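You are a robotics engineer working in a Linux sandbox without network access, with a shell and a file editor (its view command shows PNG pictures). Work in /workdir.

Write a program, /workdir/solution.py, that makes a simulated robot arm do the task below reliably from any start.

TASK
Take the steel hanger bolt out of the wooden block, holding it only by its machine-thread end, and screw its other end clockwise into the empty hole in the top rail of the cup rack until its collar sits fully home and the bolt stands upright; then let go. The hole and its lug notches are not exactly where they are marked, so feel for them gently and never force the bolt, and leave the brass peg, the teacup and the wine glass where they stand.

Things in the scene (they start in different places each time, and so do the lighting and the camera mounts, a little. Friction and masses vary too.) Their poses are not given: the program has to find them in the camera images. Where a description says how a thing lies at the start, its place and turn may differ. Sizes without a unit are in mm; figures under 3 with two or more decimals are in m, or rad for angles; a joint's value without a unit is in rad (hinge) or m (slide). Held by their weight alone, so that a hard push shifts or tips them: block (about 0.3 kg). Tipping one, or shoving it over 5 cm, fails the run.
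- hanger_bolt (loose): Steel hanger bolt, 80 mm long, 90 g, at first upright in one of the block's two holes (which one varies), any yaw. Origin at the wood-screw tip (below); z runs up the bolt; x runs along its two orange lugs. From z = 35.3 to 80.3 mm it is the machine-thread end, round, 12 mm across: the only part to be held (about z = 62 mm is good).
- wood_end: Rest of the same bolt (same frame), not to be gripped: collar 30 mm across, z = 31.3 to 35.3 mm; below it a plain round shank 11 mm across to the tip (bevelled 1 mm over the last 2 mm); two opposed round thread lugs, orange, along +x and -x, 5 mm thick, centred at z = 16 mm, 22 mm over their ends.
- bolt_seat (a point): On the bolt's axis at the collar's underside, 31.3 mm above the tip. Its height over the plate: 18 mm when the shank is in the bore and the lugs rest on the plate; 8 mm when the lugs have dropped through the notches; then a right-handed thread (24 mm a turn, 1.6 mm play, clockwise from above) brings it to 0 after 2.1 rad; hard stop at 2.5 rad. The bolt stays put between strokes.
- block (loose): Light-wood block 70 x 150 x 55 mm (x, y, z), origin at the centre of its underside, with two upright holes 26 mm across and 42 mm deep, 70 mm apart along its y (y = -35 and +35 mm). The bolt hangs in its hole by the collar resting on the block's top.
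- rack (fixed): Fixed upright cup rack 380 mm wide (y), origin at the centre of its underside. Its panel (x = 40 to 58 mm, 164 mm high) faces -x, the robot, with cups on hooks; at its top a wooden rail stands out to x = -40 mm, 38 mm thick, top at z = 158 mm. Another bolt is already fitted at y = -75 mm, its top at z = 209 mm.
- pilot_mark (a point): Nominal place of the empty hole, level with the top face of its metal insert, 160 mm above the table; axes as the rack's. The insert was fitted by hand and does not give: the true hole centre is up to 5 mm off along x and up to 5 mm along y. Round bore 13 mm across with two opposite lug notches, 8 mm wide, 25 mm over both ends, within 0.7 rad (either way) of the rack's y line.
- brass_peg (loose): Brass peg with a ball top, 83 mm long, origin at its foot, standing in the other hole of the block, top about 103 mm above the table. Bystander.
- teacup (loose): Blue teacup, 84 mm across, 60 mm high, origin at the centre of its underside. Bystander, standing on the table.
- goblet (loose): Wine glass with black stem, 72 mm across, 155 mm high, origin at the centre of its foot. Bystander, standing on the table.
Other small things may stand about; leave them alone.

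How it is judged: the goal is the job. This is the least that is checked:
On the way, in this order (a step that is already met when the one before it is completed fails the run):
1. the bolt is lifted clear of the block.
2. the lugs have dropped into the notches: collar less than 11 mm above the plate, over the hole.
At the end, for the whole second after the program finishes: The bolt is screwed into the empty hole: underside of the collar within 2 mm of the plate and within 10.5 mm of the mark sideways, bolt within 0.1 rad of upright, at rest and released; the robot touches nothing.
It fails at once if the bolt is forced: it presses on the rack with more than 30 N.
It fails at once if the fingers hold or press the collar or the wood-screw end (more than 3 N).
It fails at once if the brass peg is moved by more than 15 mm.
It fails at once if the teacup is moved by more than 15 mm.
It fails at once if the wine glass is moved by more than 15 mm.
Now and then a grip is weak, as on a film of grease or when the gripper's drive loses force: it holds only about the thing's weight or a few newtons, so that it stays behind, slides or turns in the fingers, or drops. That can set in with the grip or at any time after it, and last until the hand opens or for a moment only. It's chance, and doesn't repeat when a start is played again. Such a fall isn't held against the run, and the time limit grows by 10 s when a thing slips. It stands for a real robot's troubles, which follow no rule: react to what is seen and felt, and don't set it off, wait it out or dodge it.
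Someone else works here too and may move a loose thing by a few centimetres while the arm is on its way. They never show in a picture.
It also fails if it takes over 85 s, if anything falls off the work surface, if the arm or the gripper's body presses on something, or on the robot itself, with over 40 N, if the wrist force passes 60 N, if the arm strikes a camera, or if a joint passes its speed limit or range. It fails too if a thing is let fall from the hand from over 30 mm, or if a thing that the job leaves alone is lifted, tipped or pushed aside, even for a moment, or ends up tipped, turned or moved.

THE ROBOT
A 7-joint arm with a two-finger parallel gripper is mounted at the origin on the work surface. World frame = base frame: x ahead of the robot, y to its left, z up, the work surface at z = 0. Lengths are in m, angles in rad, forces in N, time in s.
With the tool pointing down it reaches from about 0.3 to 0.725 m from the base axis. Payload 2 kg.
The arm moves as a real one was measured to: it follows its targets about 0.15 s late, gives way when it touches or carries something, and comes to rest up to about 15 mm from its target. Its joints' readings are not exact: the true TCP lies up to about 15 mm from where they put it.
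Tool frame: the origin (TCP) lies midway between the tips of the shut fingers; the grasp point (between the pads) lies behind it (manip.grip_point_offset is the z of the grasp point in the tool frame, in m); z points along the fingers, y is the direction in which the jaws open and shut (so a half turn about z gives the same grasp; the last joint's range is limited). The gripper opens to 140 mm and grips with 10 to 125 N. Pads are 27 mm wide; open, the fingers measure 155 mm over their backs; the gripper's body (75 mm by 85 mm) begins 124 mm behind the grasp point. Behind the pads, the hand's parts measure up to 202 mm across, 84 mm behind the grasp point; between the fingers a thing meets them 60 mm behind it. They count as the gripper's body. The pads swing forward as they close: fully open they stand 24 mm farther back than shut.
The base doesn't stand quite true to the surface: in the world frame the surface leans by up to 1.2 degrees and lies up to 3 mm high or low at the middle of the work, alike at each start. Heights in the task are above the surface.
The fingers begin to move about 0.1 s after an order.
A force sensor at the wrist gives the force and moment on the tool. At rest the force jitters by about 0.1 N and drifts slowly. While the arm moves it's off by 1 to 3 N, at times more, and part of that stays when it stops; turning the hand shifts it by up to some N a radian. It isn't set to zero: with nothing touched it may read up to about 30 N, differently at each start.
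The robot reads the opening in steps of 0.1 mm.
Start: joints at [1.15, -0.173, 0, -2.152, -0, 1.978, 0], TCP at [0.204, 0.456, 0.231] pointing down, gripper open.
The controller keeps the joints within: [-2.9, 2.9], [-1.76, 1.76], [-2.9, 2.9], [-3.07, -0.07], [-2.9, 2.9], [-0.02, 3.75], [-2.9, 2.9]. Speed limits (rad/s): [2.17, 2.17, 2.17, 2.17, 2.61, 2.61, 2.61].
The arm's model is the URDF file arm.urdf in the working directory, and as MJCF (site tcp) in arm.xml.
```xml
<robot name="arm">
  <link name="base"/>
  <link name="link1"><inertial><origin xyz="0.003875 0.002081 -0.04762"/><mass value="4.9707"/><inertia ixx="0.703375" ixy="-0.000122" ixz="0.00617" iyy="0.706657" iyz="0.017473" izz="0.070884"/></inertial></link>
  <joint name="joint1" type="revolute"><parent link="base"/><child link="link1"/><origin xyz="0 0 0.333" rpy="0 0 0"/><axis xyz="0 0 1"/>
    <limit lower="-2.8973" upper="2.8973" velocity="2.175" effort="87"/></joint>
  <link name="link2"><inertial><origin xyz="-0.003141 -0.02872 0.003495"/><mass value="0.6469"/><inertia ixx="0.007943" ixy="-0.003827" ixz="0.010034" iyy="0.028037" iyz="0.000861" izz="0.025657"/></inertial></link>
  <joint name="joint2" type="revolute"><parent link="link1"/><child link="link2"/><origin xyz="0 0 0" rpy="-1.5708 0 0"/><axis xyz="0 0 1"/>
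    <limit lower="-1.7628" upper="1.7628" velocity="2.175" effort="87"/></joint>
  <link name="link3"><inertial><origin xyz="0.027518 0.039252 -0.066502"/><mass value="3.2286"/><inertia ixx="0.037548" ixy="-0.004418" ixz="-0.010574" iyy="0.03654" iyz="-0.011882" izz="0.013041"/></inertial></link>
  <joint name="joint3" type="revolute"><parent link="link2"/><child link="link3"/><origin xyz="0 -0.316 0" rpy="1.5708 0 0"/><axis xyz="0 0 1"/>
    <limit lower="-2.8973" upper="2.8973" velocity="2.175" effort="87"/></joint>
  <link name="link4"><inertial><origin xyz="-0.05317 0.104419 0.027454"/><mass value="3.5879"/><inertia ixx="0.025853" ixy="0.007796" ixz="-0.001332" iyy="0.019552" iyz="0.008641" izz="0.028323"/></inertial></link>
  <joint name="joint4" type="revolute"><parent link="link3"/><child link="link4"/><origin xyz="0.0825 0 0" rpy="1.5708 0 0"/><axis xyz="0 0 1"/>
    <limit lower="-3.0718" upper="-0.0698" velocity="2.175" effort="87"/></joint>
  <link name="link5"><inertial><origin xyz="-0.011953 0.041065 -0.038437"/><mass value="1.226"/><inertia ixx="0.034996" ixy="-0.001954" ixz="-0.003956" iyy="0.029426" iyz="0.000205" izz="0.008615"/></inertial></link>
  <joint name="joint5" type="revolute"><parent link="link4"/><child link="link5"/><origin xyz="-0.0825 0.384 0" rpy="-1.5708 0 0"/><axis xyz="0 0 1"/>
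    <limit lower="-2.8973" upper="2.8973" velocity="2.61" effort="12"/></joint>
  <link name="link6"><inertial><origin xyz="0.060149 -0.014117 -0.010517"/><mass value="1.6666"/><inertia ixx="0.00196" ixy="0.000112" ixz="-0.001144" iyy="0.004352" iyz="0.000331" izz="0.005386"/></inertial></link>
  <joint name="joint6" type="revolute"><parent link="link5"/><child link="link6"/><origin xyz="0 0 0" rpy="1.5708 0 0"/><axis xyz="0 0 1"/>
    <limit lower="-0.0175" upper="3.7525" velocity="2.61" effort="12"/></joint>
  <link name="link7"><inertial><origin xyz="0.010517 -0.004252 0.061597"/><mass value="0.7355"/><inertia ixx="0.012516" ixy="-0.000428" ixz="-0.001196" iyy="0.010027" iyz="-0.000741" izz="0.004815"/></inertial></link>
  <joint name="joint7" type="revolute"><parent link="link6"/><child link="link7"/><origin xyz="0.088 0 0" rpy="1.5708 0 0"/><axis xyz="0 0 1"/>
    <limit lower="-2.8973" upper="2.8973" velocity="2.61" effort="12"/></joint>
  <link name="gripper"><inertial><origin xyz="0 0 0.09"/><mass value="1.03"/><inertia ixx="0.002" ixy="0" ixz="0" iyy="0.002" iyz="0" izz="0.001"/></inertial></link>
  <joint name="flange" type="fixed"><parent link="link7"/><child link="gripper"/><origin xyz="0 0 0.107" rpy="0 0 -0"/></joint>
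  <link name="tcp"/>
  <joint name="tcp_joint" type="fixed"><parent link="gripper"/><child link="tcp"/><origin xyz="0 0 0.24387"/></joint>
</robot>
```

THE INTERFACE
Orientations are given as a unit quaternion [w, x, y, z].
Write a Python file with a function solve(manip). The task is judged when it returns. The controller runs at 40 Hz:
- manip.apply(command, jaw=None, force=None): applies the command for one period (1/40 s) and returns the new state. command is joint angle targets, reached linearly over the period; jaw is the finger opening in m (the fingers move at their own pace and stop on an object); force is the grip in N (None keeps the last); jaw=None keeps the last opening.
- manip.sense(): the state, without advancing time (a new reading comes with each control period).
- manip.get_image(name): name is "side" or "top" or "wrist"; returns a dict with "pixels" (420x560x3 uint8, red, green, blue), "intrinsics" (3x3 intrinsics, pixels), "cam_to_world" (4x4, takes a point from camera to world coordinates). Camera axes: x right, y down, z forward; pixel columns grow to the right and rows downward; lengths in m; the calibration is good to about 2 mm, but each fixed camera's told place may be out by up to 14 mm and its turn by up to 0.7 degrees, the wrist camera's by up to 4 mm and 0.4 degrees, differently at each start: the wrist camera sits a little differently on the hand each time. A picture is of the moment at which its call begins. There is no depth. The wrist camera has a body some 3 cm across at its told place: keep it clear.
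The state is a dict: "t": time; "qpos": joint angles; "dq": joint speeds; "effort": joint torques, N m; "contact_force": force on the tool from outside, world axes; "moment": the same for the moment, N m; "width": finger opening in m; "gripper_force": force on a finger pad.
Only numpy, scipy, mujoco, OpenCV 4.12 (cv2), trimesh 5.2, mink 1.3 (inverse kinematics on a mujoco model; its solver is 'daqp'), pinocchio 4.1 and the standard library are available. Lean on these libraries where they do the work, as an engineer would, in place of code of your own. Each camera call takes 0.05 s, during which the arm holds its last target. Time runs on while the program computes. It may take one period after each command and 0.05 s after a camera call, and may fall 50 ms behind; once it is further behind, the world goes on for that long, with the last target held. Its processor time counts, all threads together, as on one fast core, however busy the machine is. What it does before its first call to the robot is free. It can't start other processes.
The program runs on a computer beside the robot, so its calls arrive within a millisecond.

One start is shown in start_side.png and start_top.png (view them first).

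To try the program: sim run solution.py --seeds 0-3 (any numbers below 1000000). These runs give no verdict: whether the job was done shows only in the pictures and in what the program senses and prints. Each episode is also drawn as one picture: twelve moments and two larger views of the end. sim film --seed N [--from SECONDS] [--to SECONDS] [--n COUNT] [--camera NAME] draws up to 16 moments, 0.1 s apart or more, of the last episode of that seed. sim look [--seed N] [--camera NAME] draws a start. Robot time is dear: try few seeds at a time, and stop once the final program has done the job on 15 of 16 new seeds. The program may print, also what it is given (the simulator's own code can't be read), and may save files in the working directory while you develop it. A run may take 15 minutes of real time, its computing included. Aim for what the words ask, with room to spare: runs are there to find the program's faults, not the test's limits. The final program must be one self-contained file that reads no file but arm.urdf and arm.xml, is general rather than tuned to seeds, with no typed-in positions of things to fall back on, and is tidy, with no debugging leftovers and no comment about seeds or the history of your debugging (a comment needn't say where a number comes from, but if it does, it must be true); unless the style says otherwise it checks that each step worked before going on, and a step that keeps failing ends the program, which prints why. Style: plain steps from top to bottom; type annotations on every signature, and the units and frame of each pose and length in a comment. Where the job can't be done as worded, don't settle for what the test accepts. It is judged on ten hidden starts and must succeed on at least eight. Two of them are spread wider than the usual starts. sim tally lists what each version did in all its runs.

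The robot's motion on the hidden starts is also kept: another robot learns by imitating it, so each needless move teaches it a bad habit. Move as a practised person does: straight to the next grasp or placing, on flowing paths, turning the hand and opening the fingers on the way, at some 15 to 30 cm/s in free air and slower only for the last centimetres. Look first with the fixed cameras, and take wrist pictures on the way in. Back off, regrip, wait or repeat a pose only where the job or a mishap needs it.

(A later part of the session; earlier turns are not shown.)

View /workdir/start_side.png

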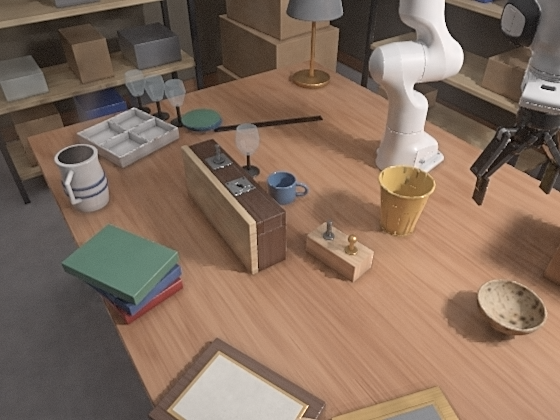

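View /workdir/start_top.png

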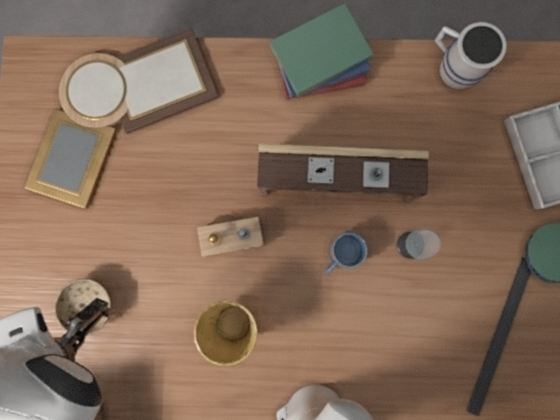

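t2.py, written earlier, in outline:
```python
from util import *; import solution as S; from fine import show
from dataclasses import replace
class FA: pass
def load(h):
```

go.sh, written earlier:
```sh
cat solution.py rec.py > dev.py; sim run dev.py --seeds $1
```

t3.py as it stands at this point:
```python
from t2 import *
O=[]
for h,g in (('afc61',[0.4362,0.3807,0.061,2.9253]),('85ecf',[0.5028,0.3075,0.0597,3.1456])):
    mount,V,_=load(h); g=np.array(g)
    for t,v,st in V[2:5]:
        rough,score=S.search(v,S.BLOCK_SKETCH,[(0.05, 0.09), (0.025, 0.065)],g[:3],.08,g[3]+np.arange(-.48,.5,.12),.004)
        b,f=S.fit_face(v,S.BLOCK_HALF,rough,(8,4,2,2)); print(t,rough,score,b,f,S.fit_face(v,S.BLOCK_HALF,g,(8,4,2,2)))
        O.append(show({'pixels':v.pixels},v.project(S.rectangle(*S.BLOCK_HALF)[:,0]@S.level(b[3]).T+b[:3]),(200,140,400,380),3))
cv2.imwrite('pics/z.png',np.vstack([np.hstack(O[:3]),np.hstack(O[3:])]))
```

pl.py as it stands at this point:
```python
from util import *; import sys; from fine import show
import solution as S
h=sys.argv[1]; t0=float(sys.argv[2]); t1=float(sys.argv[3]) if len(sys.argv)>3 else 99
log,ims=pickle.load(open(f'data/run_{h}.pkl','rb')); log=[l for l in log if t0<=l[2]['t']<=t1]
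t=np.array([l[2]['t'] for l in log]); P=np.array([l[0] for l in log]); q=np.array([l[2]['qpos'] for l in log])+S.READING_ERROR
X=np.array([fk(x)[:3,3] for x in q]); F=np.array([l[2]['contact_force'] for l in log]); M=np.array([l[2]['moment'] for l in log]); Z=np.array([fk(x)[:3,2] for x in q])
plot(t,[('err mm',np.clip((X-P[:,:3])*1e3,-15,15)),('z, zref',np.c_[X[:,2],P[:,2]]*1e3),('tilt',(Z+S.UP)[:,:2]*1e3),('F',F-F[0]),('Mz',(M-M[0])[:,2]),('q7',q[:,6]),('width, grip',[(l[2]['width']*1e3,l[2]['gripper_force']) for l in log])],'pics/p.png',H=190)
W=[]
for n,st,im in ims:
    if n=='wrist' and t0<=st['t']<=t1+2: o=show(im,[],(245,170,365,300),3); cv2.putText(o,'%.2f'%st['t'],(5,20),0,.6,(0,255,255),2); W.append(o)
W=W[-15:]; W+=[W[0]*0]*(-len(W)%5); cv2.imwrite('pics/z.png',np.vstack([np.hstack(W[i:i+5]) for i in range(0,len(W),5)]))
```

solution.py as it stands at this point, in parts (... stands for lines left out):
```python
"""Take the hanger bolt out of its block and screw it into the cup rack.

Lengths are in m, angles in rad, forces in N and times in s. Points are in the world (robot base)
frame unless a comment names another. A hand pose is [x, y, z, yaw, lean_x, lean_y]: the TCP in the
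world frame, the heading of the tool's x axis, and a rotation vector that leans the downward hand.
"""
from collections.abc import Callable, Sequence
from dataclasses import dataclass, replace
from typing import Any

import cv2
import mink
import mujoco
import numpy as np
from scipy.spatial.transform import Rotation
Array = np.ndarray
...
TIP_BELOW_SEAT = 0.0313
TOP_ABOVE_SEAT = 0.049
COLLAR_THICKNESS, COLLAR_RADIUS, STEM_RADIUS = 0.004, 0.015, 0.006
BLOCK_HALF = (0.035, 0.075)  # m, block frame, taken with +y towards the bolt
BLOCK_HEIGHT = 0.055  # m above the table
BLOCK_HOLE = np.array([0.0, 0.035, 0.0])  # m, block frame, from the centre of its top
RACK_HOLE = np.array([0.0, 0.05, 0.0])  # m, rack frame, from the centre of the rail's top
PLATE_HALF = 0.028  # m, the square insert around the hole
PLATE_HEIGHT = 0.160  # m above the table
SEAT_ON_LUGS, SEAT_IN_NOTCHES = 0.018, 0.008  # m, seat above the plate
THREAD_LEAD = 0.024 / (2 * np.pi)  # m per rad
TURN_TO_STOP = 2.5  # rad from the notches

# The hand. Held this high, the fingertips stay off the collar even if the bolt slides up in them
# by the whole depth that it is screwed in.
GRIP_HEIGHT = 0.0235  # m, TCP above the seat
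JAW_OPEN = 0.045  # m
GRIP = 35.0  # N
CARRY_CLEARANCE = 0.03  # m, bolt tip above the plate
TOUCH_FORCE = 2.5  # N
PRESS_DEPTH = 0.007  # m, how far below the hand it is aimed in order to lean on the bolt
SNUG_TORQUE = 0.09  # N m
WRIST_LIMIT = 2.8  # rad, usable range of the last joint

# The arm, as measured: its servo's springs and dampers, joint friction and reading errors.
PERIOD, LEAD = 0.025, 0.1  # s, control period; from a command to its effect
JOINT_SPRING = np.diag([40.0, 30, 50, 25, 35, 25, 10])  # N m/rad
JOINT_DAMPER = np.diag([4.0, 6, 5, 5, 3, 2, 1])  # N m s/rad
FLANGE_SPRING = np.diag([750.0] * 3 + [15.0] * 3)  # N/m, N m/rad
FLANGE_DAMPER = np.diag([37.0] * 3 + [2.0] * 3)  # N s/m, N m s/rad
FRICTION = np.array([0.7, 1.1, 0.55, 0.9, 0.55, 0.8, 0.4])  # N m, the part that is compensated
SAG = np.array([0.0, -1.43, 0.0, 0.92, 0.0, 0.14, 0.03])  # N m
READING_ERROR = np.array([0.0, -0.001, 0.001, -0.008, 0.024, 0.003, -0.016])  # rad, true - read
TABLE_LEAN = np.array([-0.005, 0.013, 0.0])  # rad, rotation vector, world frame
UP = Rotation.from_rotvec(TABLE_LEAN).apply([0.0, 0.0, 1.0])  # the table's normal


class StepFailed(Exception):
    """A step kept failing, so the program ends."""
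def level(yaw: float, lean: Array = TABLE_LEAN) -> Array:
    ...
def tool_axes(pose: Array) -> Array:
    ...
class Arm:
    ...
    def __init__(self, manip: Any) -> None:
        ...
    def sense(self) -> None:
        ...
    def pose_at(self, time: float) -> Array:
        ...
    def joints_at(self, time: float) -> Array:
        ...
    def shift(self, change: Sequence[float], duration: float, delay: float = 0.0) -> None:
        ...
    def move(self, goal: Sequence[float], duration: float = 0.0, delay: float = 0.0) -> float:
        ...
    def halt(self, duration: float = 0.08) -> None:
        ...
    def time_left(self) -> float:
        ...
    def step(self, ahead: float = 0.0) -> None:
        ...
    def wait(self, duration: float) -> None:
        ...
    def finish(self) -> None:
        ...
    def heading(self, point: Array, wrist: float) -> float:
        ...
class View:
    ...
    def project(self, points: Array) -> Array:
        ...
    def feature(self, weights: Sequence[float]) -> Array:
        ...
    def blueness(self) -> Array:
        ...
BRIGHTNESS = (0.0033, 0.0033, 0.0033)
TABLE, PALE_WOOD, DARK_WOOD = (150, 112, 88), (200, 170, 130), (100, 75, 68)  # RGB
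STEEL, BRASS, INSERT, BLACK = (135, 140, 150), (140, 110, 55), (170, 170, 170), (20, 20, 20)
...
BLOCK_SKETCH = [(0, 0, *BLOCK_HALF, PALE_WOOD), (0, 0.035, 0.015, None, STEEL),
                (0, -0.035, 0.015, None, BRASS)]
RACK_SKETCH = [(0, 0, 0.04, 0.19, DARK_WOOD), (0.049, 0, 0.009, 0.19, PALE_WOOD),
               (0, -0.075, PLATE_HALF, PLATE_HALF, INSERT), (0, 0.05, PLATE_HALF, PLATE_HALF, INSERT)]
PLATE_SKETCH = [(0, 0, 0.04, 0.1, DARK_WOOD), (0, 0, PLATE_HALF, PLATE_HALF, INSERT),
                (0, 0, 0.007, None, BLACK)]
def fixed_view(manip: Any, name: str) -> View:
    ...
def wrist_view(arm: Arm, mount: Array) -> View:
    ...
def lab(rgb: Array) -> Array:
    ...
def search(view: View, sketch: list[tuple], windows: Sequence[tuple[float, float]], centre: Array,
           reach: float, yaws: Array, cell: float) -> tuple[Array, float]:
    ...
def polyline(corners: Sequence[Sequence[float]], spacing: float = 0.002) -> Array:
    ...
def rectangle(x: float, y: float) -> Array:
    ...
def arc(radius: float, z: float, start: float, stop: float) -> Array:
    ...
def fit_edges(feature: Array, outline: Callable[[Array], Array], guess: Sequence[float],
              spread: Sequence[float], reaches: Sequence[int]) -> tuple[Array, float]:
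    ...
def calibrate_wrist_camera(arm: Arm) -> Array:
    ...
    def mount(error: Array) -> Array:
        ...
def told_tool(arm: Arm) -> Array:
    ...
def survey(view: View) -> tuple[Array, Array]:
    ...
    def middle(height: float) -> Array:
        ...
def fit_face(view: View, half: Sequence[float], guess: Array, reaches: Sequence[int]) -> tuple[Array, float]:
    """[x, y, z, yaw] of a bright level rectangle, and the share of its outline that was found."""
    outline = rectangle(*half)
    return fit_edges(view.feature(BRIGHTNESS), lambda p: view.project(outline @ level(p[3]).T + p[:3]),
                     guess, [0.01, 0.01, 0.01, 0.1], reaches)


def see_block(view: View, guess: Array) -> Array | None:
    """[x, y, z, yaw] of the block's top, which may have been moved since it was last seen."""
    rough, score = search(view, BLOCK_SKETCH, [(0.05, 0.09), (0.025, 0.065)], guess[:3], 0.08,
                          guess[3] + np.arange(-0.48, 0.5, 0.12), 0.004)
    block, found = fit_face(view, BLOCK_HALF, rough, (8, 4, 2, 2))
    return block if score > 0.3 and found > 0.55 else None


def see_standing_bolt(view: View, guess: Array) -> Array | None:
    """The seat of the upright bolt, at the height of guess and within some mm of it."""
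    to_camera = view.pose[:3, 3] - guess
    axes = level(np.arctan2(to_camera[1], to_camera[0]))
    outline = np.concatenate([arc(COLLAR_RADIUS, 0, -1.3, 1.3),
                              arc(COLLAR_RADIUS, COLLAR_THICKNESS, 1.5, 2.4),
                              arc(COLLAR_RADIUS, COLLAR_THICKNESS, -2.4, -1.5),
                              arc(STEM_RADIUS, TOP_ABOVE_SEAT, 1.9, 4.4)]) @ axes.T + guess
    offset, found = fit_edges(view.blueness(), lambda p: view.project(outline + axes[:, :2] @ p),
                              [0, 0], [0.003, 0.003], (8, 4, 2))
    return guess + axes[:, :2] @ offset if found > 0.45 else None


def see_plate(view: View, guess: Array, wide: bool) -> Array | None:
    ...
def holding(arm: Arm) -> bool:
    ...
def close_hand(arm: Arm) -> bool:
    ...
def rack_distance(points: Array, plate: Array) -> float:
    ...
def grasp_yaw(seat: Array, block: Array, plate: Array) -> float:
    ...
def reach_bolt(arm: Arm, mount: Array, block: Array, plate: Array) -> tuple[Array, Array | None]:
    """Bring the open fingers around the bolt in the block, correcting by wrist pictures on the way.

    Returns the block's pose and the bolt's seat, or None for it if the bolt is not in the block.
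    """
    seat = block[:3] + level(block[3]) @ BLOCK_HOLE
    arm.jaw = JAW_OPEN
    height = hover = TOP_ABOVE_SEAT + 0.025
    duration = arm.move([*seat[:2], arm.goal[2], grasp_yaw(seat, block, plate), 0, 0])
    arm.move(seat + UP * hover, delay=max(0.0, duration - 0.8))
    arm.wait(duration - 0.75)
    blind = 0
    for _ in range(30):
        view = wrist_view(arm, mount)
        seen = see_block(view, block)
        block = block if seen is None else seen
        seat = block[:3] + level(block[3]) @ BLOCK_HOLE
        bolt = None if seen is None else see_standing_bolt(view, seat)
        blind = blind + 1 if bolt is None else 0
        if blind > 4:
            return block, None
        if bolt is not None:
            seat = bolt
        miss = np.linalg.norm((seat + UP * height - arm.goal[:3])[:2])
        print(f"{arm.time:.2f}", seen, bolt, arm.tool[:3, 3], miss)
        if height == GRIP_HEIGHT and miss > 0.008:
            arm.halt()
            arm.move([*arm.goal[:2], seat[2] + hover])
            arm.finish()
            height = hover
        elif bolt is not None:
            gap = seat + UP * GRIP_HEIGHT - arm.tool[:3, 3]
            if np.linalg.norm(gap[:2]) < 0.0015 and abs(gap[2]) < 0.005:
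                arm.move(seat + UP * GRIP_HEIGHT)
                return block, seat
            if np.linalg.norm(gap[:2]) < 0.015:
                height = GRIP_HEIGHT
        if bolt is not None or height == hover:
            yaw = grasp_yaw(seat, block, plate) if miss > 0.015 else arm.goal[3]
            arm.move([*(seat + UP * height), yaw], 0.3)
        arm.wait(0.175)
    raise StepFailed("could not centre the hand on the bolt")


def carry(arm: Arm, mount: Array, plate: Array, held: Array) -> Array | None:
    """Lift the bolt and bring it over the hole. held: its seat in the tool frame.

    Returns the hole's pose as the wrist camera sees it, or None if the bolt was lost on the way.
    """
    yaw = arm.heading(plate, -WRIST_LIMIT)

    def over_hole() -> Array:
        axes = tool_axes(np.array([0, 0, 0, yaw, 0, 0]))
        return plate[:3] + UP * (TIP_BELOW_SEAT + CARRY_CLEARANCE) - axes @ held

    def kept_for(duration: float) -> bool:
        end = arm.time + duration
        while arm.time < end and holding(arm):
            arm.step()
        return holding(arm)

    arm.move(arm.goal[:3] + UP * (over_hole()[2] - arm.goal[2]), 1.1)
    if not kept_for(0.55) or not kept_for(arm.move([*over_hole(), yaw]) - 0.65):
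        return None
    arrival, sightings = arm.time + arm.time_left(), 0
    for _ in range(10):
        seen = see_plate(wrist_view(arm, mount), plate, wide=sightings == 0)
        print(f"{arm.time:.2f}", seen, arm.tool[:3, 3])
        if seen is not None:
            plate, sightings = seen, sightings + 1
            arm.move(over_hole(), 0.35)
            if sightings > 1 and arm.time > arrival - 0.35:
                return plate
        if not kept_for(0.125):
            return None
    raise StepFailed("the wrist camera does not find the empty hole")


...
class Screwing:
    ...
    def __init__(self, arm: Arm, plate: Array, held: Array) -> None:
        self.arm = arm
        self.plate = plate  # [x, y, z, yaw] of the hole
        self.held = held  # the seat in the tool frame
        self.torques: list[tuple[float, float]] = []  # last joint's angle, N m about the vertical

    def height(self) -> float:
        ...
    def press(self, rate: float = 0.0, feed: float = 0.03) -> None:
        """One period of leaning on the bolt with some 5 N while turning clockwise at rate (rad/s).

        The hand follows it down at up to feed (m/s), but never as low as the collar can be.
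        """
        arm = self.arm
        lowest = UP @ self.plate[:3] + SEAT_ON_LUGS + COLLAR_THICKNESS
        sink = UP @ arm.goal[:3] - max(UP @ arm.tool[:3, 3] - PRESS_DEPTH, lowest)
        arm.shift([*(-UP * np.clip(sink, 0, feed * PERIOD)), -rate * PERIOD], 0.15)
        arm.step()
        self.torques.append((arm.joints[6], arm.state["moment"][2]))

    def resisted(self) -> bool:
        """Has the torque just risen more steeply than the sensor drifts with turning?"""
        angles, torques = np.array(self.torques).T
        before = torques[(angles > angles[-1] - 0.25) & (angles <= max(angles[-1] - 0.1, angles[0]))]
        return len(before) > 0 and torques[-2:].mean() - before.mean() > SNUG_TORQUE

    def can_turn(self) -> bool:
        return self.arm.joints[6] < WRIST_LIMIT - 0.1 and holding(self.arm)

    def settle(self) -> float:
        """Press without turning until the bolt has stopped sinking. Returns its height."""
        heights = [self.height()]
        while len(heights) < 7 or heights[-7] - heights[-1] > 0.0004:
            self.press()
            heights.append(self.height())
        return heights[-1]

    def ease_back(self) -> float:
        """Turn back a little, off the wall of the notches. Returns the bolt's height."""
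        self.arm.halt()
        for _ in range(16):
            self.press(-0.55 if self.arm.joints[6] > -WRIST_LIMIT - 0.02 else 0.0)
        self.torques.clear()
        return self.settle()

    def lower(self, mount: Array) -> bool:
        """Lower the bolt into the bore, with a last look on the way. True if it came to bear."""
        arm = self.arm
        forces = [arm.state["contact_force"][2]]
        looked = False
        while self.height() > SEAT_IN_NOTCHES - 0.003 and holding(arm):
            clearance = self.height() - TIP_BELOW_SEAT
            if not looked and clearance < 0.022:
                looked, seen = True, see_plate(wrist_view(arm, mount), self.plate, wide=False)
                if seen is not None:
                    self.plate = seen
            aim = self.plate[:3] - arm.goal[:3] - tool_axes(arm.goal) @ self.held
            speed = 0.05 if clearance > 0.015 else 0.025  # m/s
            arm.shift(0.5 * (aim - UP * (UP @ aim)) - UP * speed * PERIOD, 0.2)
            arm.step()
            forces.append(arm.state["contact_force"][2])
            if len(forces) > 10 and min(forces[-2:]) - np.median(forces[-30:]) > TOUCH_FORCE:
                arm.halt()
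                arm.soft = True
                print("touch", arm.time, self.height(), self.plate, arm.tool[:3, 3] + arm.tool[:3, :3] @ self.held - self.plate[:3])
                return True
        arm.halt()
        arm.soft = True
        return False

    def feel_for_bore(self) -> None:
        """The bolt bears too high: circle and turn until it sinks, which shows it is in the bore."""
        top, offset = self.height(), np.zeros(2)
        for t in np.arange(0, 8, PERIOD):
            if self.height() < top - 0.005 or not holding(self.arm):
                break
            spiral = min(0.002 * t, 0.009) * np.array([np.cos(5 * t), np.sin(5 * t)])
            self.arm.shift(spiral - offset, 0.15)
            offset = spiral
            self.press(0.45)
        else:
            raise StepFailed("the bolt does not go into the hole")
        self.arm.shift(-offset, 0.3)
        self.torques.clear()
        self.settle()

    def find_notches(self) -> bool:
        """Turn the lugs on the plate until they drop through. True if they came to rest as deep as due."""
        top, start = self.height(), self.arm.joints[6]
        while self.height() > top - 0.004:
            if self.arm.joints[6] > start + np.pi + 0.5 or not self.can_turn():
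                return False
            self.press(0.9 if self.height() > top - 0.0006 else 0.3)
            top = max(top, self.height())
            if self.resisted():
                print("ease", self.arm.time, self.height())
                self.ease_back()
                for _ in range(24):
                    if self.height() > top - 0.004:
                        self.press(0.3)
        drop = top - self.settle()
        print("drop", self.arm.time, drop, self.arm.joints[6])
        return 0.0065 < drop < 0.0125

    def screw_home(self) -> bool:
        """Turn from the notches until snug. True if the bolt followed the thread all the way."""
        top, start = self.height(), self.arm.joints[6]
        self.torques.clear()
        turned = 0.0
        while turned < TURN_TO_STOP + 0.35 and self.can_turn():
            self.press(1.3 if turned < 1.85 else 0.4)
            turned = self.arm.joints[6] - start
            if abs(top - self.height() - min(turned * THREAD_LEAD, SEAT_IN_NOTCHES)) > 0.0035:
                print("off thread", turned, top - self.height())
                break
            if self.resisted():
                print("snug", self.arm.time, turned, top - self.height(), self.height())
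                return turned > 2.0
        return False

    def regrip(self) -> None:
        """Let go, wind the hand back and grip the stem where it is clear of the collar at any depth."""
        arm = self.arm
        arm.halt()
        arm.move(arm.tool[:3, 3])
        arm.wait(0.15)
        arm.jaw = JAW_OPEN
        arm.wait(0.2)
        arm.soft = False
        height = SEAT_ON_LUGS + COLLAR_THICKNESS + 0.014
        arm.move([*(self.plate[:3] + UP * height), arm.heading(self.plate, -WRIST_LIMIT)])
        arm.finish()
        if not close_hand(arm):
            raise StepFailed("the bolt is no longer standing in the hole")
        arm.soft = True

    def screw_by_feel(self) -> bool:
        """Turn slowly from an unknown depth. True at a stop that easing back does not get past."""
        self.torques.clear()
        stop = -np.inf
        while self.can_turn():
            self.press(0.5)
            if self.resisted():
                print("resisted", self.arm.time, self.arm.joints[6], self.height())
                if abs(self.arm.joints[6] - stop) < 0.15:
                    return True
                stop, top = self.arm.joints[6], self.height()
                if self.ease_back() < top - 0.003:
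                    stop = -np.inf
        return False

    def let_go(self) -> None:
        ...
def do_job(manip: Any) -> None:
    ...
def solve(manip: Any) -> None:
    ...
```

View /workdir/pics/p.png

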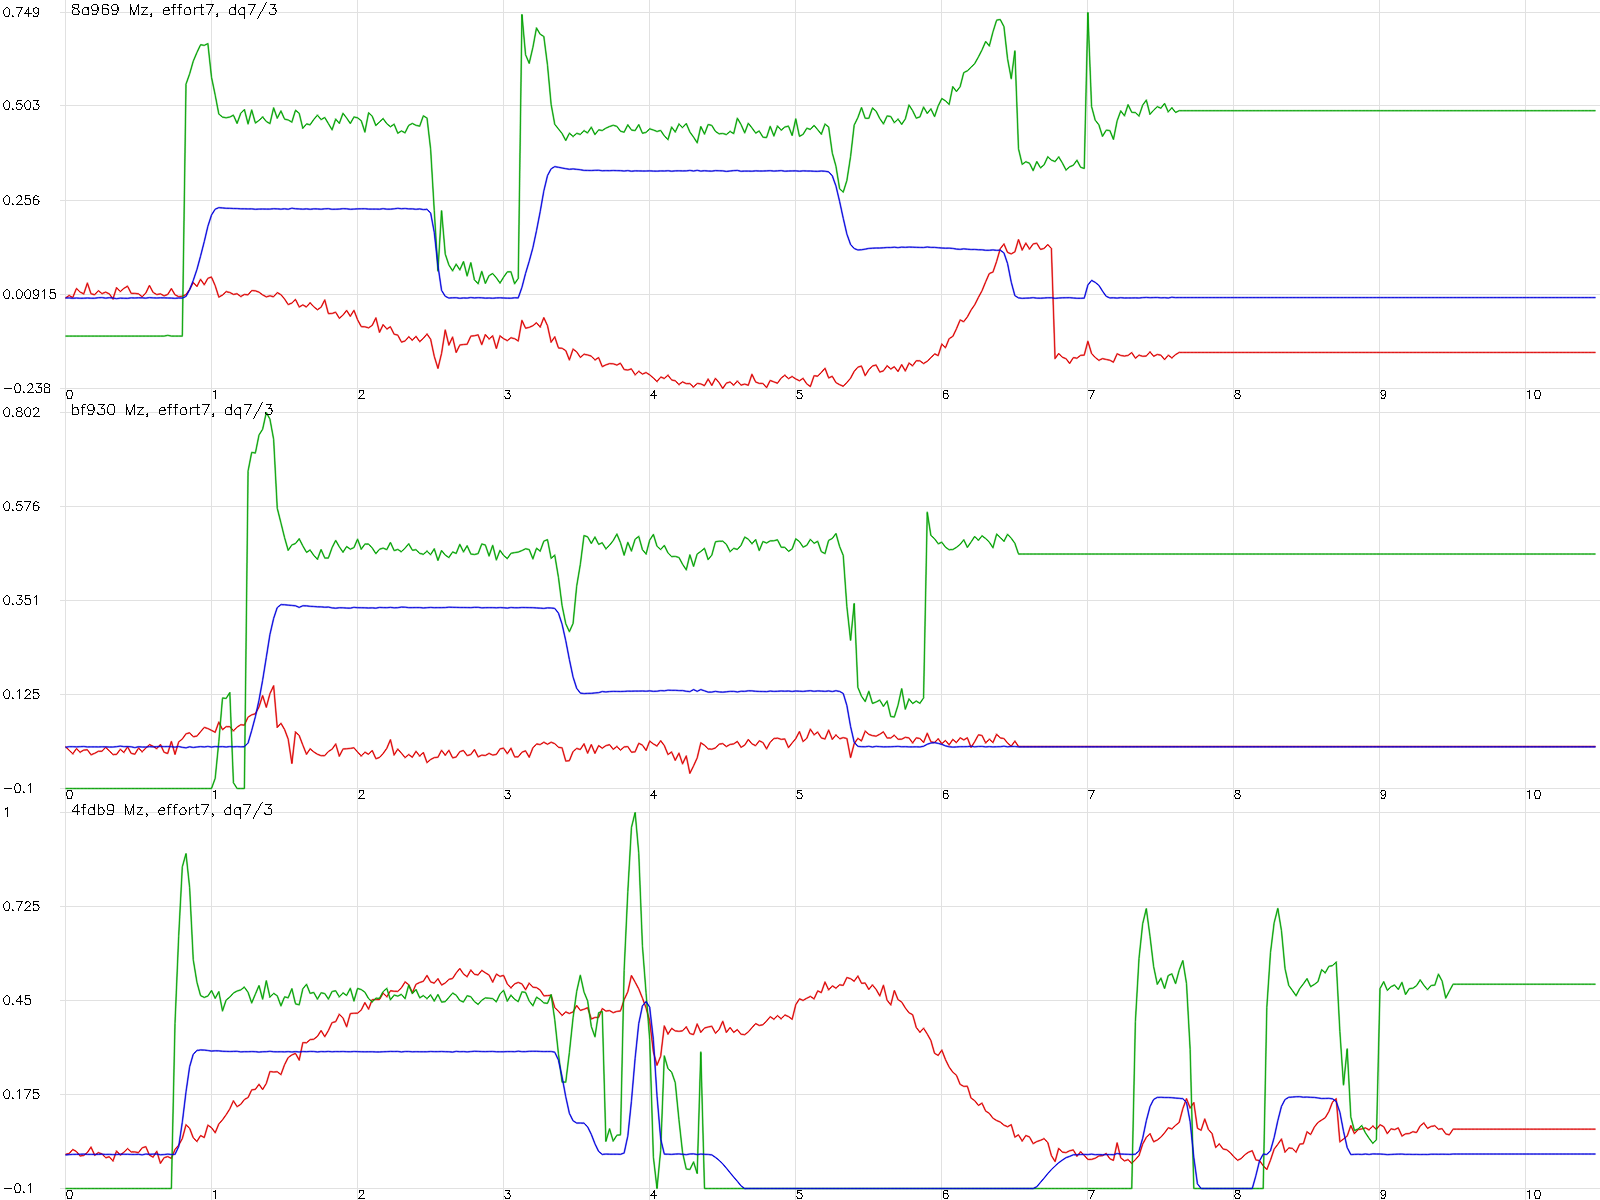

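```bash
cd /workdir; python - <<'E'
s=open('solution.py').read()
def rep(a,b,n=1):
    global s
    assert s.count(a)>=1,a
    s=s.replace(a,b)
def between(a,b,new):
    global s
    i=s.index(a); j=s.index(b,i); s=s[:i]+new+s[j:]
between('def see_block(','def see_standing_bolt','''def without_fingers(view: View, tool: Array) -> View:
    """The wrist picture with the half-open fingers painted over in the table's colour."""
    finger = np.array([(-0.014, 0.021, -0.003), (-0.014, 0.031, -0.003), (-0.016, 0.036, -0.06),
                       (-0.014, 0.06, -0.065), (-0.014, 0.065, -0.14), (0.016, 0.004, -0.12),
                       (0.014, 0.021, -0.003)])  # tool frame
    pixels = view.pixels.copy()
    colour = np.median(pixels[::10, ::10], axis=(0, 1))
    for side in (1, -1):
        corners = view.project(finger * [1, side, 1] @ tool[:3, :3].T + tool[:3, 3])
        cv2.fillConvexPoly(pixels, cv2.convexHull(np.int32(corners)), colour)
    return replace(view, pixels=pixels)


def see_block(view: View, tool: Array, guess: Array) -> Array | None:
    """[x, y, z, yaw] of the block's top, which may have been moved since it was last seen."""
    block, found = fit_face(view, BLOCK_HALF, guess, (8, 4, 2, 2))
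    if found > 0.75:
        return block
    rough, _ = search(without_fingers(view, tool), BLOCK_SKETCH, [(0.05, 0.09), (0.025, 0.065)],
                      guess[:3], 0.08, guess[3] + np.arange(-5, 6) * 0.1, 0.004)
    fits = [fit_face(view, BLOCK_HALF, rough + [0, 0, 0, turn], (8, 4, 2, 2)) for turn in (0, -0.09, 0.09)]
    block, found = max([(block, found), *fits], key=lambda fit: fit[1])
    return block if found > 0.6 else None


''')
rep("see_block(view, block)","see_block(view, arm.tool, block)")
rep("GRIP = 35.0","GRIP = 25.0")
rep("SNUG_TORQUE = 0.09  # N m\n","SNUG_TORQUE, STUCK_TORQUE = 0.07, 0.11  # N m\n")
rep("WRIST_LIMIT = 2.8  # rad, usable range of the last joint","WRIST_LIMIT, WRIST_WOUND = 2.8, -2.5  # rad, last joint: usable range; start of a screwing stroke")
rep("arm.heading(plate, -WRIST_LIMIT)","arm.heading(plate, WRIST_WOUND)"); rep("arm.heading(self.plate, -WRIST_LIMIT)","arm.heading(self.plate, WRIST_WOUND)")
rep("READING_ERROR =","WRIST_DRAG, WRIST_INERTIA = 0.47, 0.029  # N m, kg m^2, last joint turning clockwise with no load\nREADING_ERROR =")
rep("self.torques: list[tuple[float, float]] = []  # last joint's angle, N m about the vertical","self.loads = deque([0.0] * 3, maxlen=3)  # N m, the latest torques against turning clockwise")
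rep("from collections.abc","from collections import deque\nfrom collections.abc")
between("        arm.shift([*(-UP * np.clip(sink","    def can_turn",'''        arm.shift([*(-UP * np.clip(sink, 0, feed * PERIOD)), -rate * PERIOD], 0.2)
        speed = arm.state["dq"][6]
        arm.step()
        inertia = WRIST_INERTIA * (arm.state["dq"][6] - speed) / PERIOD
        self.loads.append(arm.state["effort"][6] - WRIST_DRAG - inertia)

    def resisted(self, torque: float) -> bool:
        return np.mean(self.loads) > torque and min(self.loads) > 0.7 * torque

''')
between("    def ease_back","    def lower",'''    def ease_back(self) -> float:
        """Turn back a little, off the wall of the notches. Returns the bolt's height."""
        self.arm.halt()
        for _ in range(16):
            self.press(-0.55 if self.arm.joints[6] > 0.1 - WRIST_LIMIT else 0.0)
        return self.settle()

''')
between("    def find_notches","    def regrip",'''    def find_notches(self) -> bool:
        """Turn the lugs on the plate until they drop through. True if they fall as far as is due."""
        top, start, eased = self.height(), self.arm.joints[6], 0
        while self.height() > top - 0.004:
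            if self.arm.joints[6] > start + np.pi + 0.5 or eased > 2 or not self.can_turn():
                return False
            self.press(0.9 if self.height() > top - 0.0006 else 0.3)
            top = max(top, self.height())
            if self.resisted(STUCK_TORQUE):
                print("ease", self.arm.time, self.height())
                self.ease_back()
                eased += 1
        drop = top - self.settle()
        print("drop", self.arm.time, drop, self.arm.joints[6])
        return 0.0065 < drop < 0.0125

    def screw_home(self) -> bool:
        """Turn from the notches until snug. True if the bolt followed the thread all the way."""
        top, start, turned = self.height(), self.arm.joints[6], 0.0
        while turned < TURN_TO_STOP + 0.35 and self.can_turn():
            self.press(np.interp(turned, [0, 0.1, 1.7, 2.1], [0.6, 1.3, 1.3, 0.3]))
            turned = self.arm.joints[6] - start
            if abs(top - self.height() - min(turned * THREAD_LEAD, SEAT_IN_NOTCHES)) > 0.0035:
                print("off thread", turned, top - self.height())
                break
            if self.resisted(SNUG_TORQUE if turned > 2.05 else 1.5 * STUCK_TORQUE):
                print("snug", self.arm.time, turned, top - self.height(), self.height())
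                return turned > 2.05
        return False

''')
rep("        self.torques.clear()\n","")
rep("            self.press(0.5)\n            if self.resisted():","            self.press(0.45)\n            if self.resisted(STUCK_TORQUE):")
rep("        while self.can_turn():\n            self.press(0.45)","        end = self.arm.time + 16\n        while self.can_turn() and self.arm.time < end:\n            self.press(0.45)")
open('solution.py','w').write(s)
E
cat > t3.py <<'E'
from t2 import *; import time
cv2.setNumThreads(1)
O=[]; rng=np.random.default_rng(0)
for h,g in (('afc61',[0.4362,0.3807,0.061,2.9253]),('85ecf',[0.5028,0.3075,0.0597,3.1456]),('4fdb9',[0.378,0.2947,0.061,0.0255]),('8a969',[0.3177,0.2933,0.0616,0.5633])):
    mount,V,_=load(h); g=np.array(g)
    for t,v,st in V[1:7]:
        if t>2.3: continue
        T=fk(st['qpos']+S.READING_ERROR); ok=bad=0; t0=time.time()
        for k in range(12):
            b=S.see_block(v,T,g+rng.uniform(-1,1,4)*[.045,.045,.004,.35])
            if b is not None: e=np.linalg.norm((b-g)[:3]); ok+=e<.004; bad+=e>=.004
        print(h,t,ok,bad,'%.3f'%((time.time()-t0)/12))
    O.append(S.without_fingers(v,T).pixels[:,:,::-1])
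cv2.imwrite('pics/z.png',np.vstack([np.hstack(O[:2]),np.hstack(O[2:])]))
E
python t3.py
python - <<'E'
s=open('/workdir/pl.py').read()
s=s.replace("('Mz',(M-M[0])[:,2])","('Mz, load',np.c_[(M-M[0])[:,2],np.clip(E,-.1,1)])").replace("plot(t,","V=np.array([l[2]['dq'][6] for l in log]); E=np.array([l[2]['effort'][6] for l in log])-.47-.029*np.r_[0,np.diff(V)]/.025\nplot(t,")
open('/workdir/pl.py','w').write(s)
E
sh go.sh 2-5 | grep -vE "^    [0-9]\.[0-9]{2} \["
```

View /workdir/pics/z.png

```text
afc61 0.825 12 0 0.156
afc61 1.025 12 0 0.137
afc61 1.225 12 0 0.148
afc61 1.425 12 0 0.136
afc61 1.625 11 0 0.153
afc61 1.825 12 0 0.157
85ecf 1.25 12 0 0.150
85ecf 1.45 12 0 0.165
85ecf 1.65 12 0 0.159
85ecf 1.85 12 0 0.190
85ecf 2.05 12 0 0.159
85ecf 2.25 12 0 0.165
4fdb9 0.6667 12 0 0.135
4fdb9 0.8667 12 0 0.128
4fdb9 1.0667 12 0 0.122
4fdb9 1.2667 12 0 0.139
4fdb9 1.4667 12 0 0.159
4fdb9 1.6667 12 0 0.139
8a969 0.825 12 0 0.141
8a969 1.1 12 0 0.150
8a969 1.375 12 0 0.132
8a969 1.65 12 0 0.129
8a969 1.925 12 0 0.132
8a969 2.2 12 0 0.143
seed 2: ran (15.2 s, 0.12 s of it while the program computed)
  peaks (forces smoothed over 0.04 s; joint_speed as a share of its limit): {'wrist_N': 6.26, 'joint_speed': 0.69}
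  printed:
    held [-0.0002  0.      0.0234] 0.010480000000000001 2.3
    touch 6.7 0.018672500056253816 [ 0.6091 -0.0797  0.1645 -0.2165] [0.0002 0.0003 0.0187]
    drop 9.825 0.009913939802475302 -0.08483698743304423
    snug 12.9 2.4791570119440807 0.007414119980629247 0.001383281441191584
    The bolt is screwed home.
    id bf930 end 13.8
seed 3: ran (13.96 s, 0.13 s of it while the program computed)
  peaks (forces smoothed over 0.04 s; joint_speed as a share of its limit): {'wrist_N': 6.24, 'joint_speed': 0.51}
  printed:
    2.01 None None [0.4297 0.3483 0.0856] 0.0015464723491078786
    held [-0.      0.      0.0236] 0.010480000000000001 2.5083
    touch 7.2333 0.018315591676360352 [ 0.6327 -0.1435  0.1649  0.0301] [0.0001 0.0003 0.0183]
    drop 8.2583 0.009897470818619254 -1.9965866124456721
    snug 11.6583 2.5759035858480983 0.007402476813491329 0.001067604676368734
    The bolt is screwed home.
    id afc61 end 12.6
seed 4: ran (4.7 s, 0.12 s of it while the program computed)
  peaks (forces smoothed over 0.04 s; joint_speed as a share of its limit): {'wrist_N': 2.72, 'joint_speed': 0.44}
  printed:
    2.45 None None [0.5035 0.274  0.0845] 0.0013017109812660762
    2.65 None None [0.5035 0.2739 0.0829] 0.0013017109812660762
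    2.85 None None [0.5035 0.274  0.0828] 0.0013017109812660762
    3.05 None None [0.5035 0.274  0.0828] 0.0013017109812660762
    Stopped: the bolt is not in the block.
    id 85ecf end 3.3
seed 5: ran (14.27 s, 0.12 s of it while the program computed)
  peaks (forces smoothed over 0.04 s; joint_speed as a share of its limit): {'wrist_N': 7.21, 'joint_speed': 0.67}
  printed:
    held [-0.      0.      0.0235] 0.010480000000000001 2.15
    touch 5.95 0.018068923203733118 [ 0.6166  0.0679  0.1636 -0.1227] [-0.0001  0.0003  0.0181]
    drop 8.75 0.00986264762326152 -0.38303244324239083
    snug 11.975 2.5234483274424853 0.007427726705857767 0.0008388636930587289
    The bolt is screwed home.
    id 4fdb9 end 12.9
seed 2 drawn, picture: /workdir/pics/film_34_2.png
seed 3 drawn, picture: /workdir/pics/film_34_3.png
seed 4 drawn, picture: /workdir/pics/film_34_4.png
seed 5 drawn, picture: /workdir/pics/film_34_5.png
4 run
```

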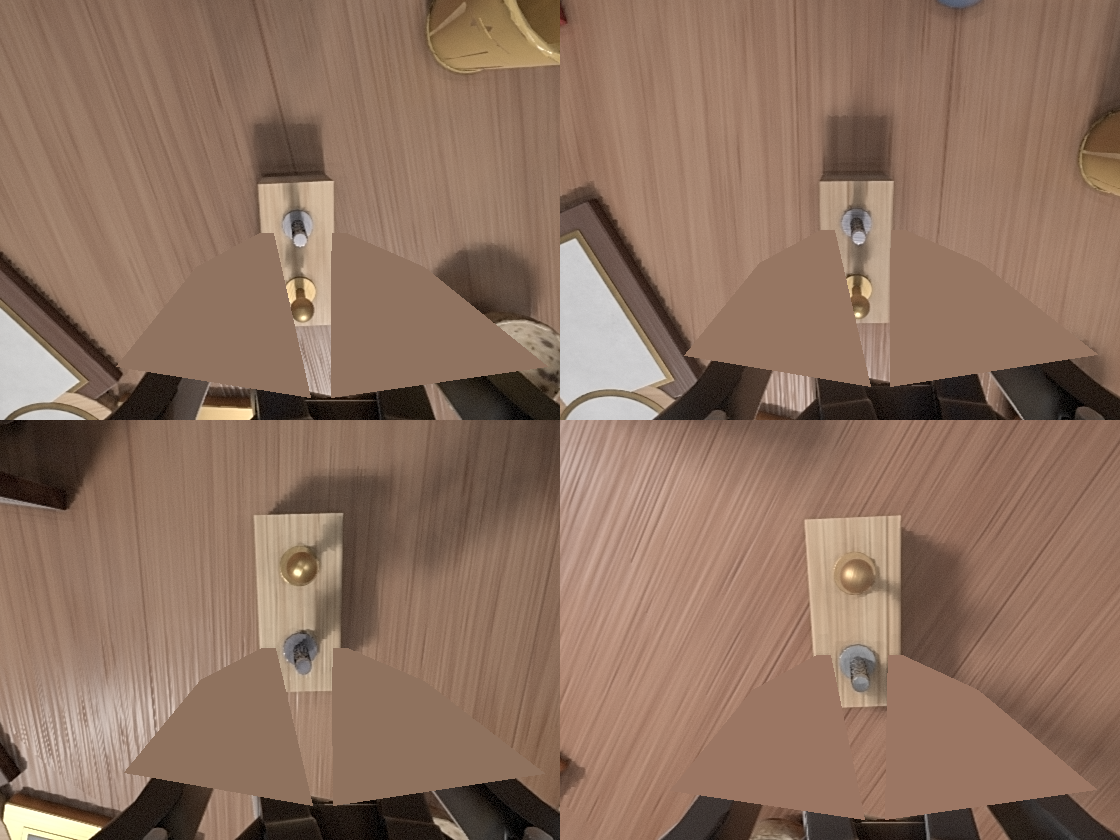

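```bash
cd /workdir; python pl.py afc61 0
```

View /workdir/pics/p.png

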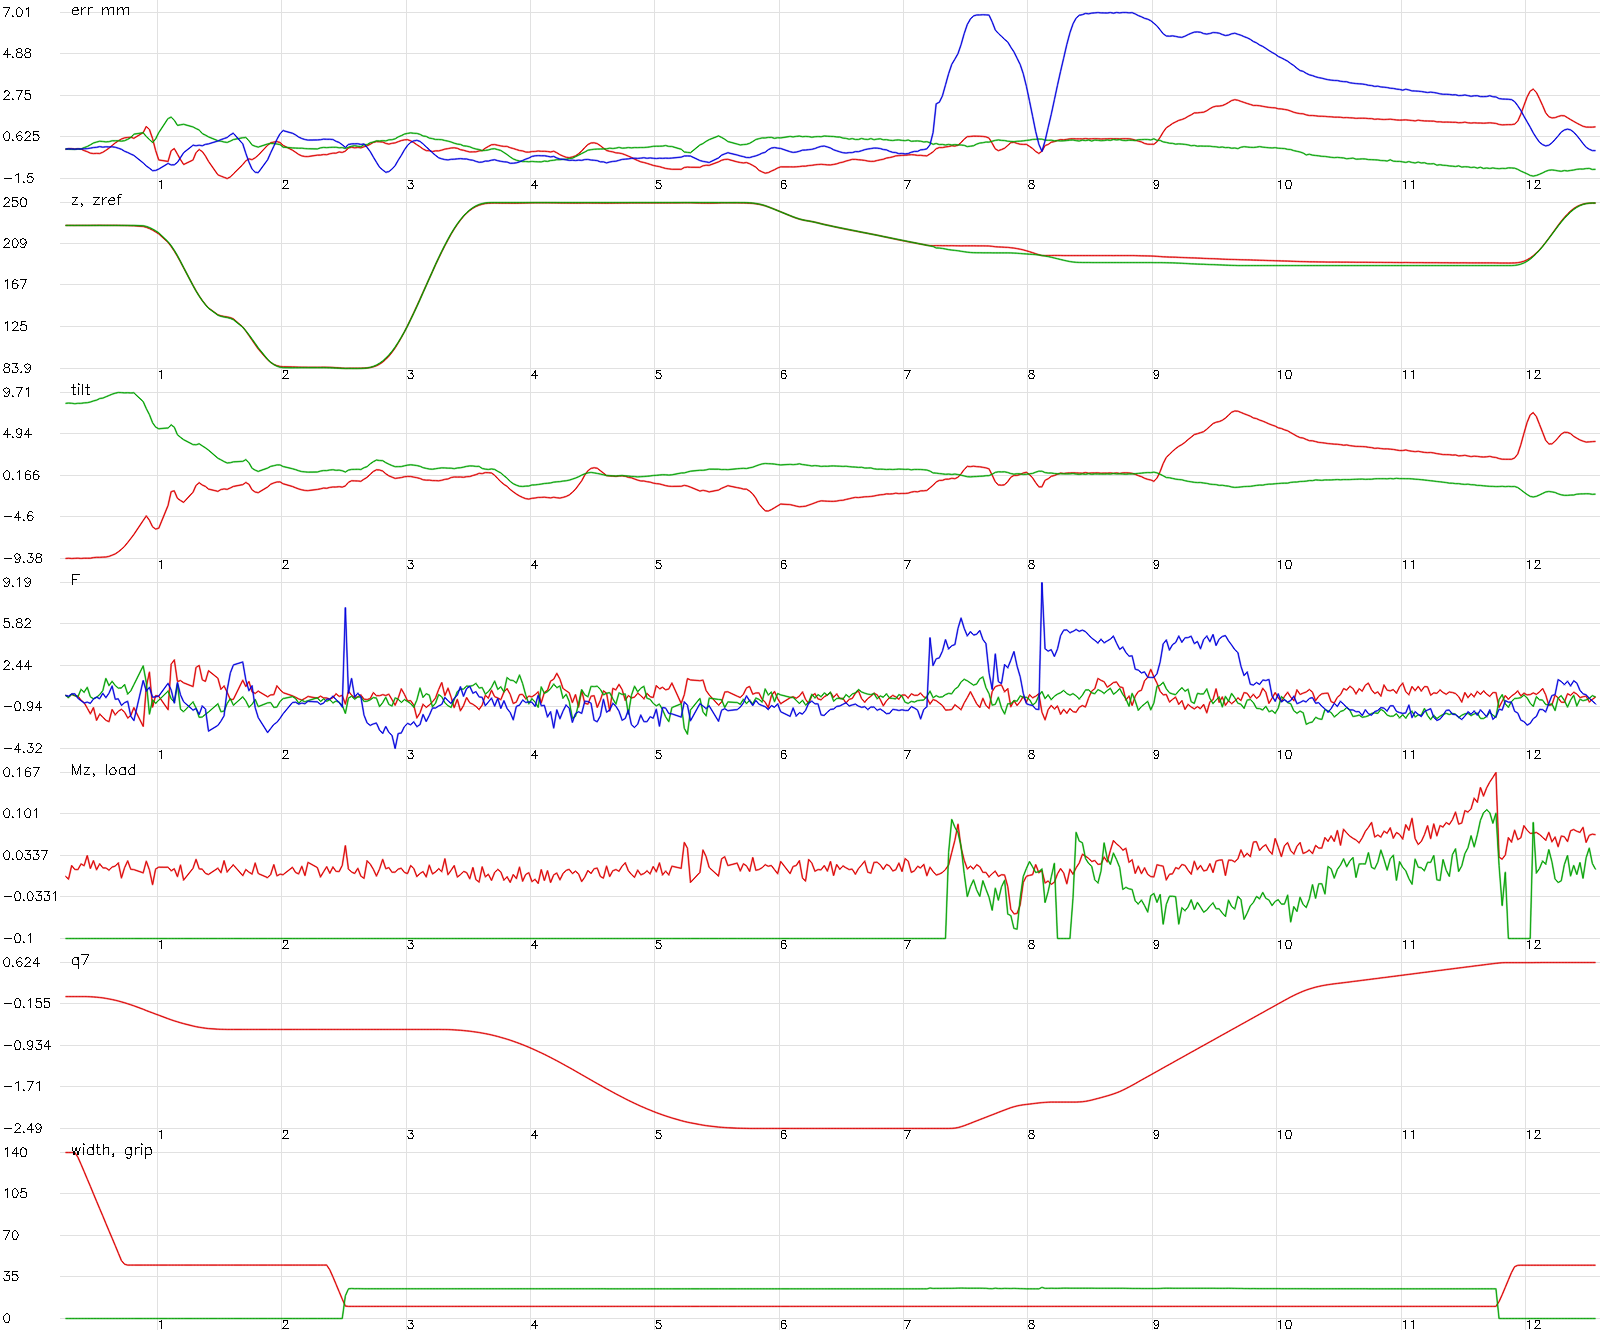

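```bash
cd /workdir; cat > ed.py <<'E'
s=open('/workdir/solution.py').read()
def rep(a,b):
    global s
    assert a in s,a
    s=s.replace(a,b)
def between(a,b,new):
    global s
    i=s.index(a); j=s.index(b,i); s=s[:i]+new+s[j:]
def save(): open('/workdir/solution.py','w').write(s)
E
python - <<'E'
from ed import *
between("    blind = 0\n","    raise StepFailed(\"could not centre",'''    blind = 0
    for _ in range(30):
        view = wrist_view(arm, mount)
        low = arm.tool[2, 3] < seat[2] + hover - 0.01  # from here on the fingers hide the block
        bolt = see_standing_bolt(view, seat) if low else None
        if bolt is None and (seen := see_block(view, arm.tool, block)) is not None:
            block, seat = seen, seen[:3] + level(seen[3]) @ BLOCK_HOLE
            bolt = see_standing_bolt(view, seat)
        blind = blind + 1 if bolt is None else 0
        if blind > 4:
            return block, None
        seat = seat if bolt is None else bolt
        miss = np.linalg.norm((seat + UP * height - arm.goal[:3])[:2])
        gap = seat + UP * GRIP_HEIGHT - arm.tool[:3, 3]
        print(f"{arm.time:.2f}", block, bolt, arm.tool[:3, 3], miss)
        if height == GRIP_HEIGHT and (miss > 0.008 or blind > 1):
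            arm.halt()
            arm.move([*arm.goal[:2], seat[2] + hover])
            arm.finish()
            height = hover
        elif bolt is not None and np.linalg.norm(gap[:2]) < 0.0015 and abs(gap[2]) < 0.008:
            arm.move(seat + UP * GRIP_HEIGHT)
            return block, seat
        elif bolt is not None and height == hover and miss < 0.008 and arm.time_left() < 0.55:
            arm.move(seat + UP * hover, 0.3)
            arm.move(seat + UP * GRIP_HEIGHT, 0.7)
            height = GRIP_HEIGHT
        else:
            yaw = grasp_yaw(seat, block, plate) if miss > 0.015 else arm.goal[3]
            arm.move([*(seat + UP * height), yaw], 0.3)
        arm.wait(0.175)
''')
rep("deque([0.0] * 3, maxlen=3)","deque([0.0] * 4, maxlen=4)")
rep("WRIST_DRAG, WRIST_INERTIA = 0.47, 0.029  # N m, kg m^2, last joint turning clockwise with no load","WRIST_DRAG = ([0.3, 1.3], [0.485, 0.42])  # rad/s, N m: the last joint turning clockwise, unloaded\nWRIST_INERTIA = 0.029  # kg m^2")
rep("- WRIST_DRAG - inertia","- np.interp(speed, *WRIST_DRAG) - inertia")
rep("SNUG_TORQUE, STUCK_TORQUE = 0.07, 0.11","SNUG_TORQUE, STUCK_TORQUE = 0.06, 0.1")
rep("0.05 if clearance > 0.015 else 0.025","0.07 if clearance > 0.02 else 0.028")
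rep("[0, 0.1, 1.7, 2.1], [0.6, 1.3, 1.3, 0.3]","[0, 0.05, 1.8, 2.2], [0.8, 1.3, 1.3, 0.35]")
save()
E
sh go.sh 6-13 > out.txt; grep -vE "^    [0-9]+\.[0-9]{2} \[.*\] \[.*\]|drawn" out.txt; grep None out.txt
```

```text
seed 6: ran (12.77 s, 0.12 s of it while the program computed)
  peaks (forces smoothed over 0.04 s; joint_speed as a share of its limit): {'wrist_N': 6.31, 'joint_speed': 0.59}
  printed:
    held [-0.0001  0.      0.024 ] 0.010480000000000001 2.0
    touch 6.0 0.018955242027491163 [ 0.6367 -0.0672  0.1631 -0.0717] [-0.      0.0003  0.019 ]
    drop 7.475 0.009901212222205519 -1.539552615829128
    snug 10.475 2.6022801662409147 0.007513310788305714 0.0015833210628027434
    The bolt is screwed home.
    id ada29 end 11.4
seed 7: ran (14.07 s, 0.15 s of it while the program computed)
  peaks (forces smoothed over 0.04 s; joint_speed as a share of its limit): {'wrist_N': 5.99, 'joint_speed': 0.72}
  printed:
    held [ 0.0004 -0.      0.0239] 0.010480000000000001 2.675
    touch 7.15 0.018571678591645484 [ 0.5957  0.1059  0.1638 -0.1496] [-0.0003  0.0003  0.0186]
    drop 8.9 0.0099258898877616 -1.33170890130897
    snug 11.775 2.5589964013158673 0.007421039388847823 0.0012773910974419734
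    The bolt is screwed home.
    id d5b3c end 12.7
seed 8: ran (13.24 s, 0.12 s of it while the program computed)
  peaks (forces smoothed over 0.04 s; joint_speed as a share of its limit): {'wrist_N': 6.15, 'joint_speed': 0.72}
  printed:
    1.22 [0.4509 0.3166 0.0903 2.6815] None [0.362  0.3396 0.218 ] 0.011301336052898736
    held [0.0002 0.     0.0238] 0.010480000000000001 2.5167
    touch 6.2917 0.017870131797278525 [ 0.5299 -0.0052  0.1644  0.1263] [-0.0002  0.0005  0.0179]
    drop 8.0417 0.009850904015785526 -1.3065371145360274
    snug 10.9417 2.567528258125747 0.007446024180328284 0.000630021908888457
    The bolt is screwed home.
    id 22d7f end 11.8
seed 9: ran (13.66 s, 0.13 s of it while the program computed)
  peaks (forces smoothed over 0.04 s; joint_speed as a share of its limit): {'wrist_N': 7.24, 'joint_speed': 0.54}
  printed:
    held [0.0001 0.     0.0239] 0.010480000000000001 2.7833
    touch 6.7583 0.01274554496585198 [ 0.5841 -0.1878  0.1656  0.1256] [0.0003 0.0001 0.0127]
    drop 8.6083 0.00962717313115328 -1.1628538229520529
    snug 11.3583 2.5154677217675045 0.007083395111717719 -0.003907399052772055
    The bolt is screwed home.
    id d0b87 end 12.3
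seed 10: ran (13.55 s, 0.15 s of it while the program computed)
  peaks (forces smoothed over 0.04 s; joint_speed as a share of its limit): {'wrist_N': 6.76, 'joint_speed': 0.79}
  printed:
    held [0.0001 0.     0.0238] 0.010480000000000001 2.125
    touch 6.975 0.017445535255278543 [ 0.6197 -0.1875  0.1655 -0.1904] [0.0001 0.0003 0.0174]
    drop 8.4 0.009810381039866475 -1.6227103139175478
    snug 11.25 2.5508582198380365 0.007370585055369897 0.0002823520769631182
    The bolt is screwed home.
    id b6adc end 12.2
seed 11: ran (12.24 s, 0.14 s of it while the program computed)
  peaks (forces smoothed over 0.04 s; joint_speed as a share of its limit): {'wrist_N': 6.13, 'joint_speed': 0.72}
  printed:
    held [0.     0.     0.0239] 0.010480000000000001 2.1667
    touch 5.5417 0.018415719042639472 [ 0.5491  0.0474  0.1641 -0.2487] [-0.0002 -0.      0.0184]
    drop 7.0917 0.009854825368887061 -1.4764592821759186
    snug 9.9417 2.550279235139162 0.0074794933697087855 0.00115199103040197
    The bolt is screwed home.
    id 49527 end 10.8
seed 12: ran (13.55 s, 0.12 s of it while the program computed)
  peaks (forces smoothed over 0.04 s; joint_speed as a share of its limit): {'wrist_N': 6.32, 'joint_speed': 0.72}
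  printed:
    held [0.0005 0.     0.0238] 0.010480000000000001 2.075
    touch 5.925 0.019102247948895843 [ 0.5384  0.08    0.1638 -0.1757] [-0.0003  0.0003  0.0191]
    drop 8.475 0.009831558233995959 -0.5984806619422117
    snug 11.25 2.524391584825358 0.0075472340091940066 0.001761922760899023
    The bolt is screwed home.
    id cc87b end 12.2
seed 13: ran (19.37 s, 0.15 s of it while the program computed)
  peaks (forces smoothed over 0.04 s; joint_speed as a share of its limit): {'wrist_N': 6.11, 'joint_speed': 0.72}
  printed:
    held [0.0003 0.     0.0238] 0.010480000000000001 1.975
    touch 6.25 0.024792822731906236 [ 0.6766 -0.0993  0.1647 -0.1353] [-0.0002  0.0006  0.0248]
    The bolt bears too high; feeling for the bore.
    drop 12.225 0.004173832773573961 -0.06512768034458968
    The bolt did not follow the hand; gripping it afresh.
    resisted 15.925 -2.3449483324172524 0.01187870200063522
    resisted 17.075 -2.3159413293660625 0.01186729439913115
    The bolt is screwed home.
    id 6174f end 18.0
8 run
    1.22 [0.4509 0.3166 0.0903 2.6815] None [0.362  0.3396 0.218 ] 0.011301336052898736
```

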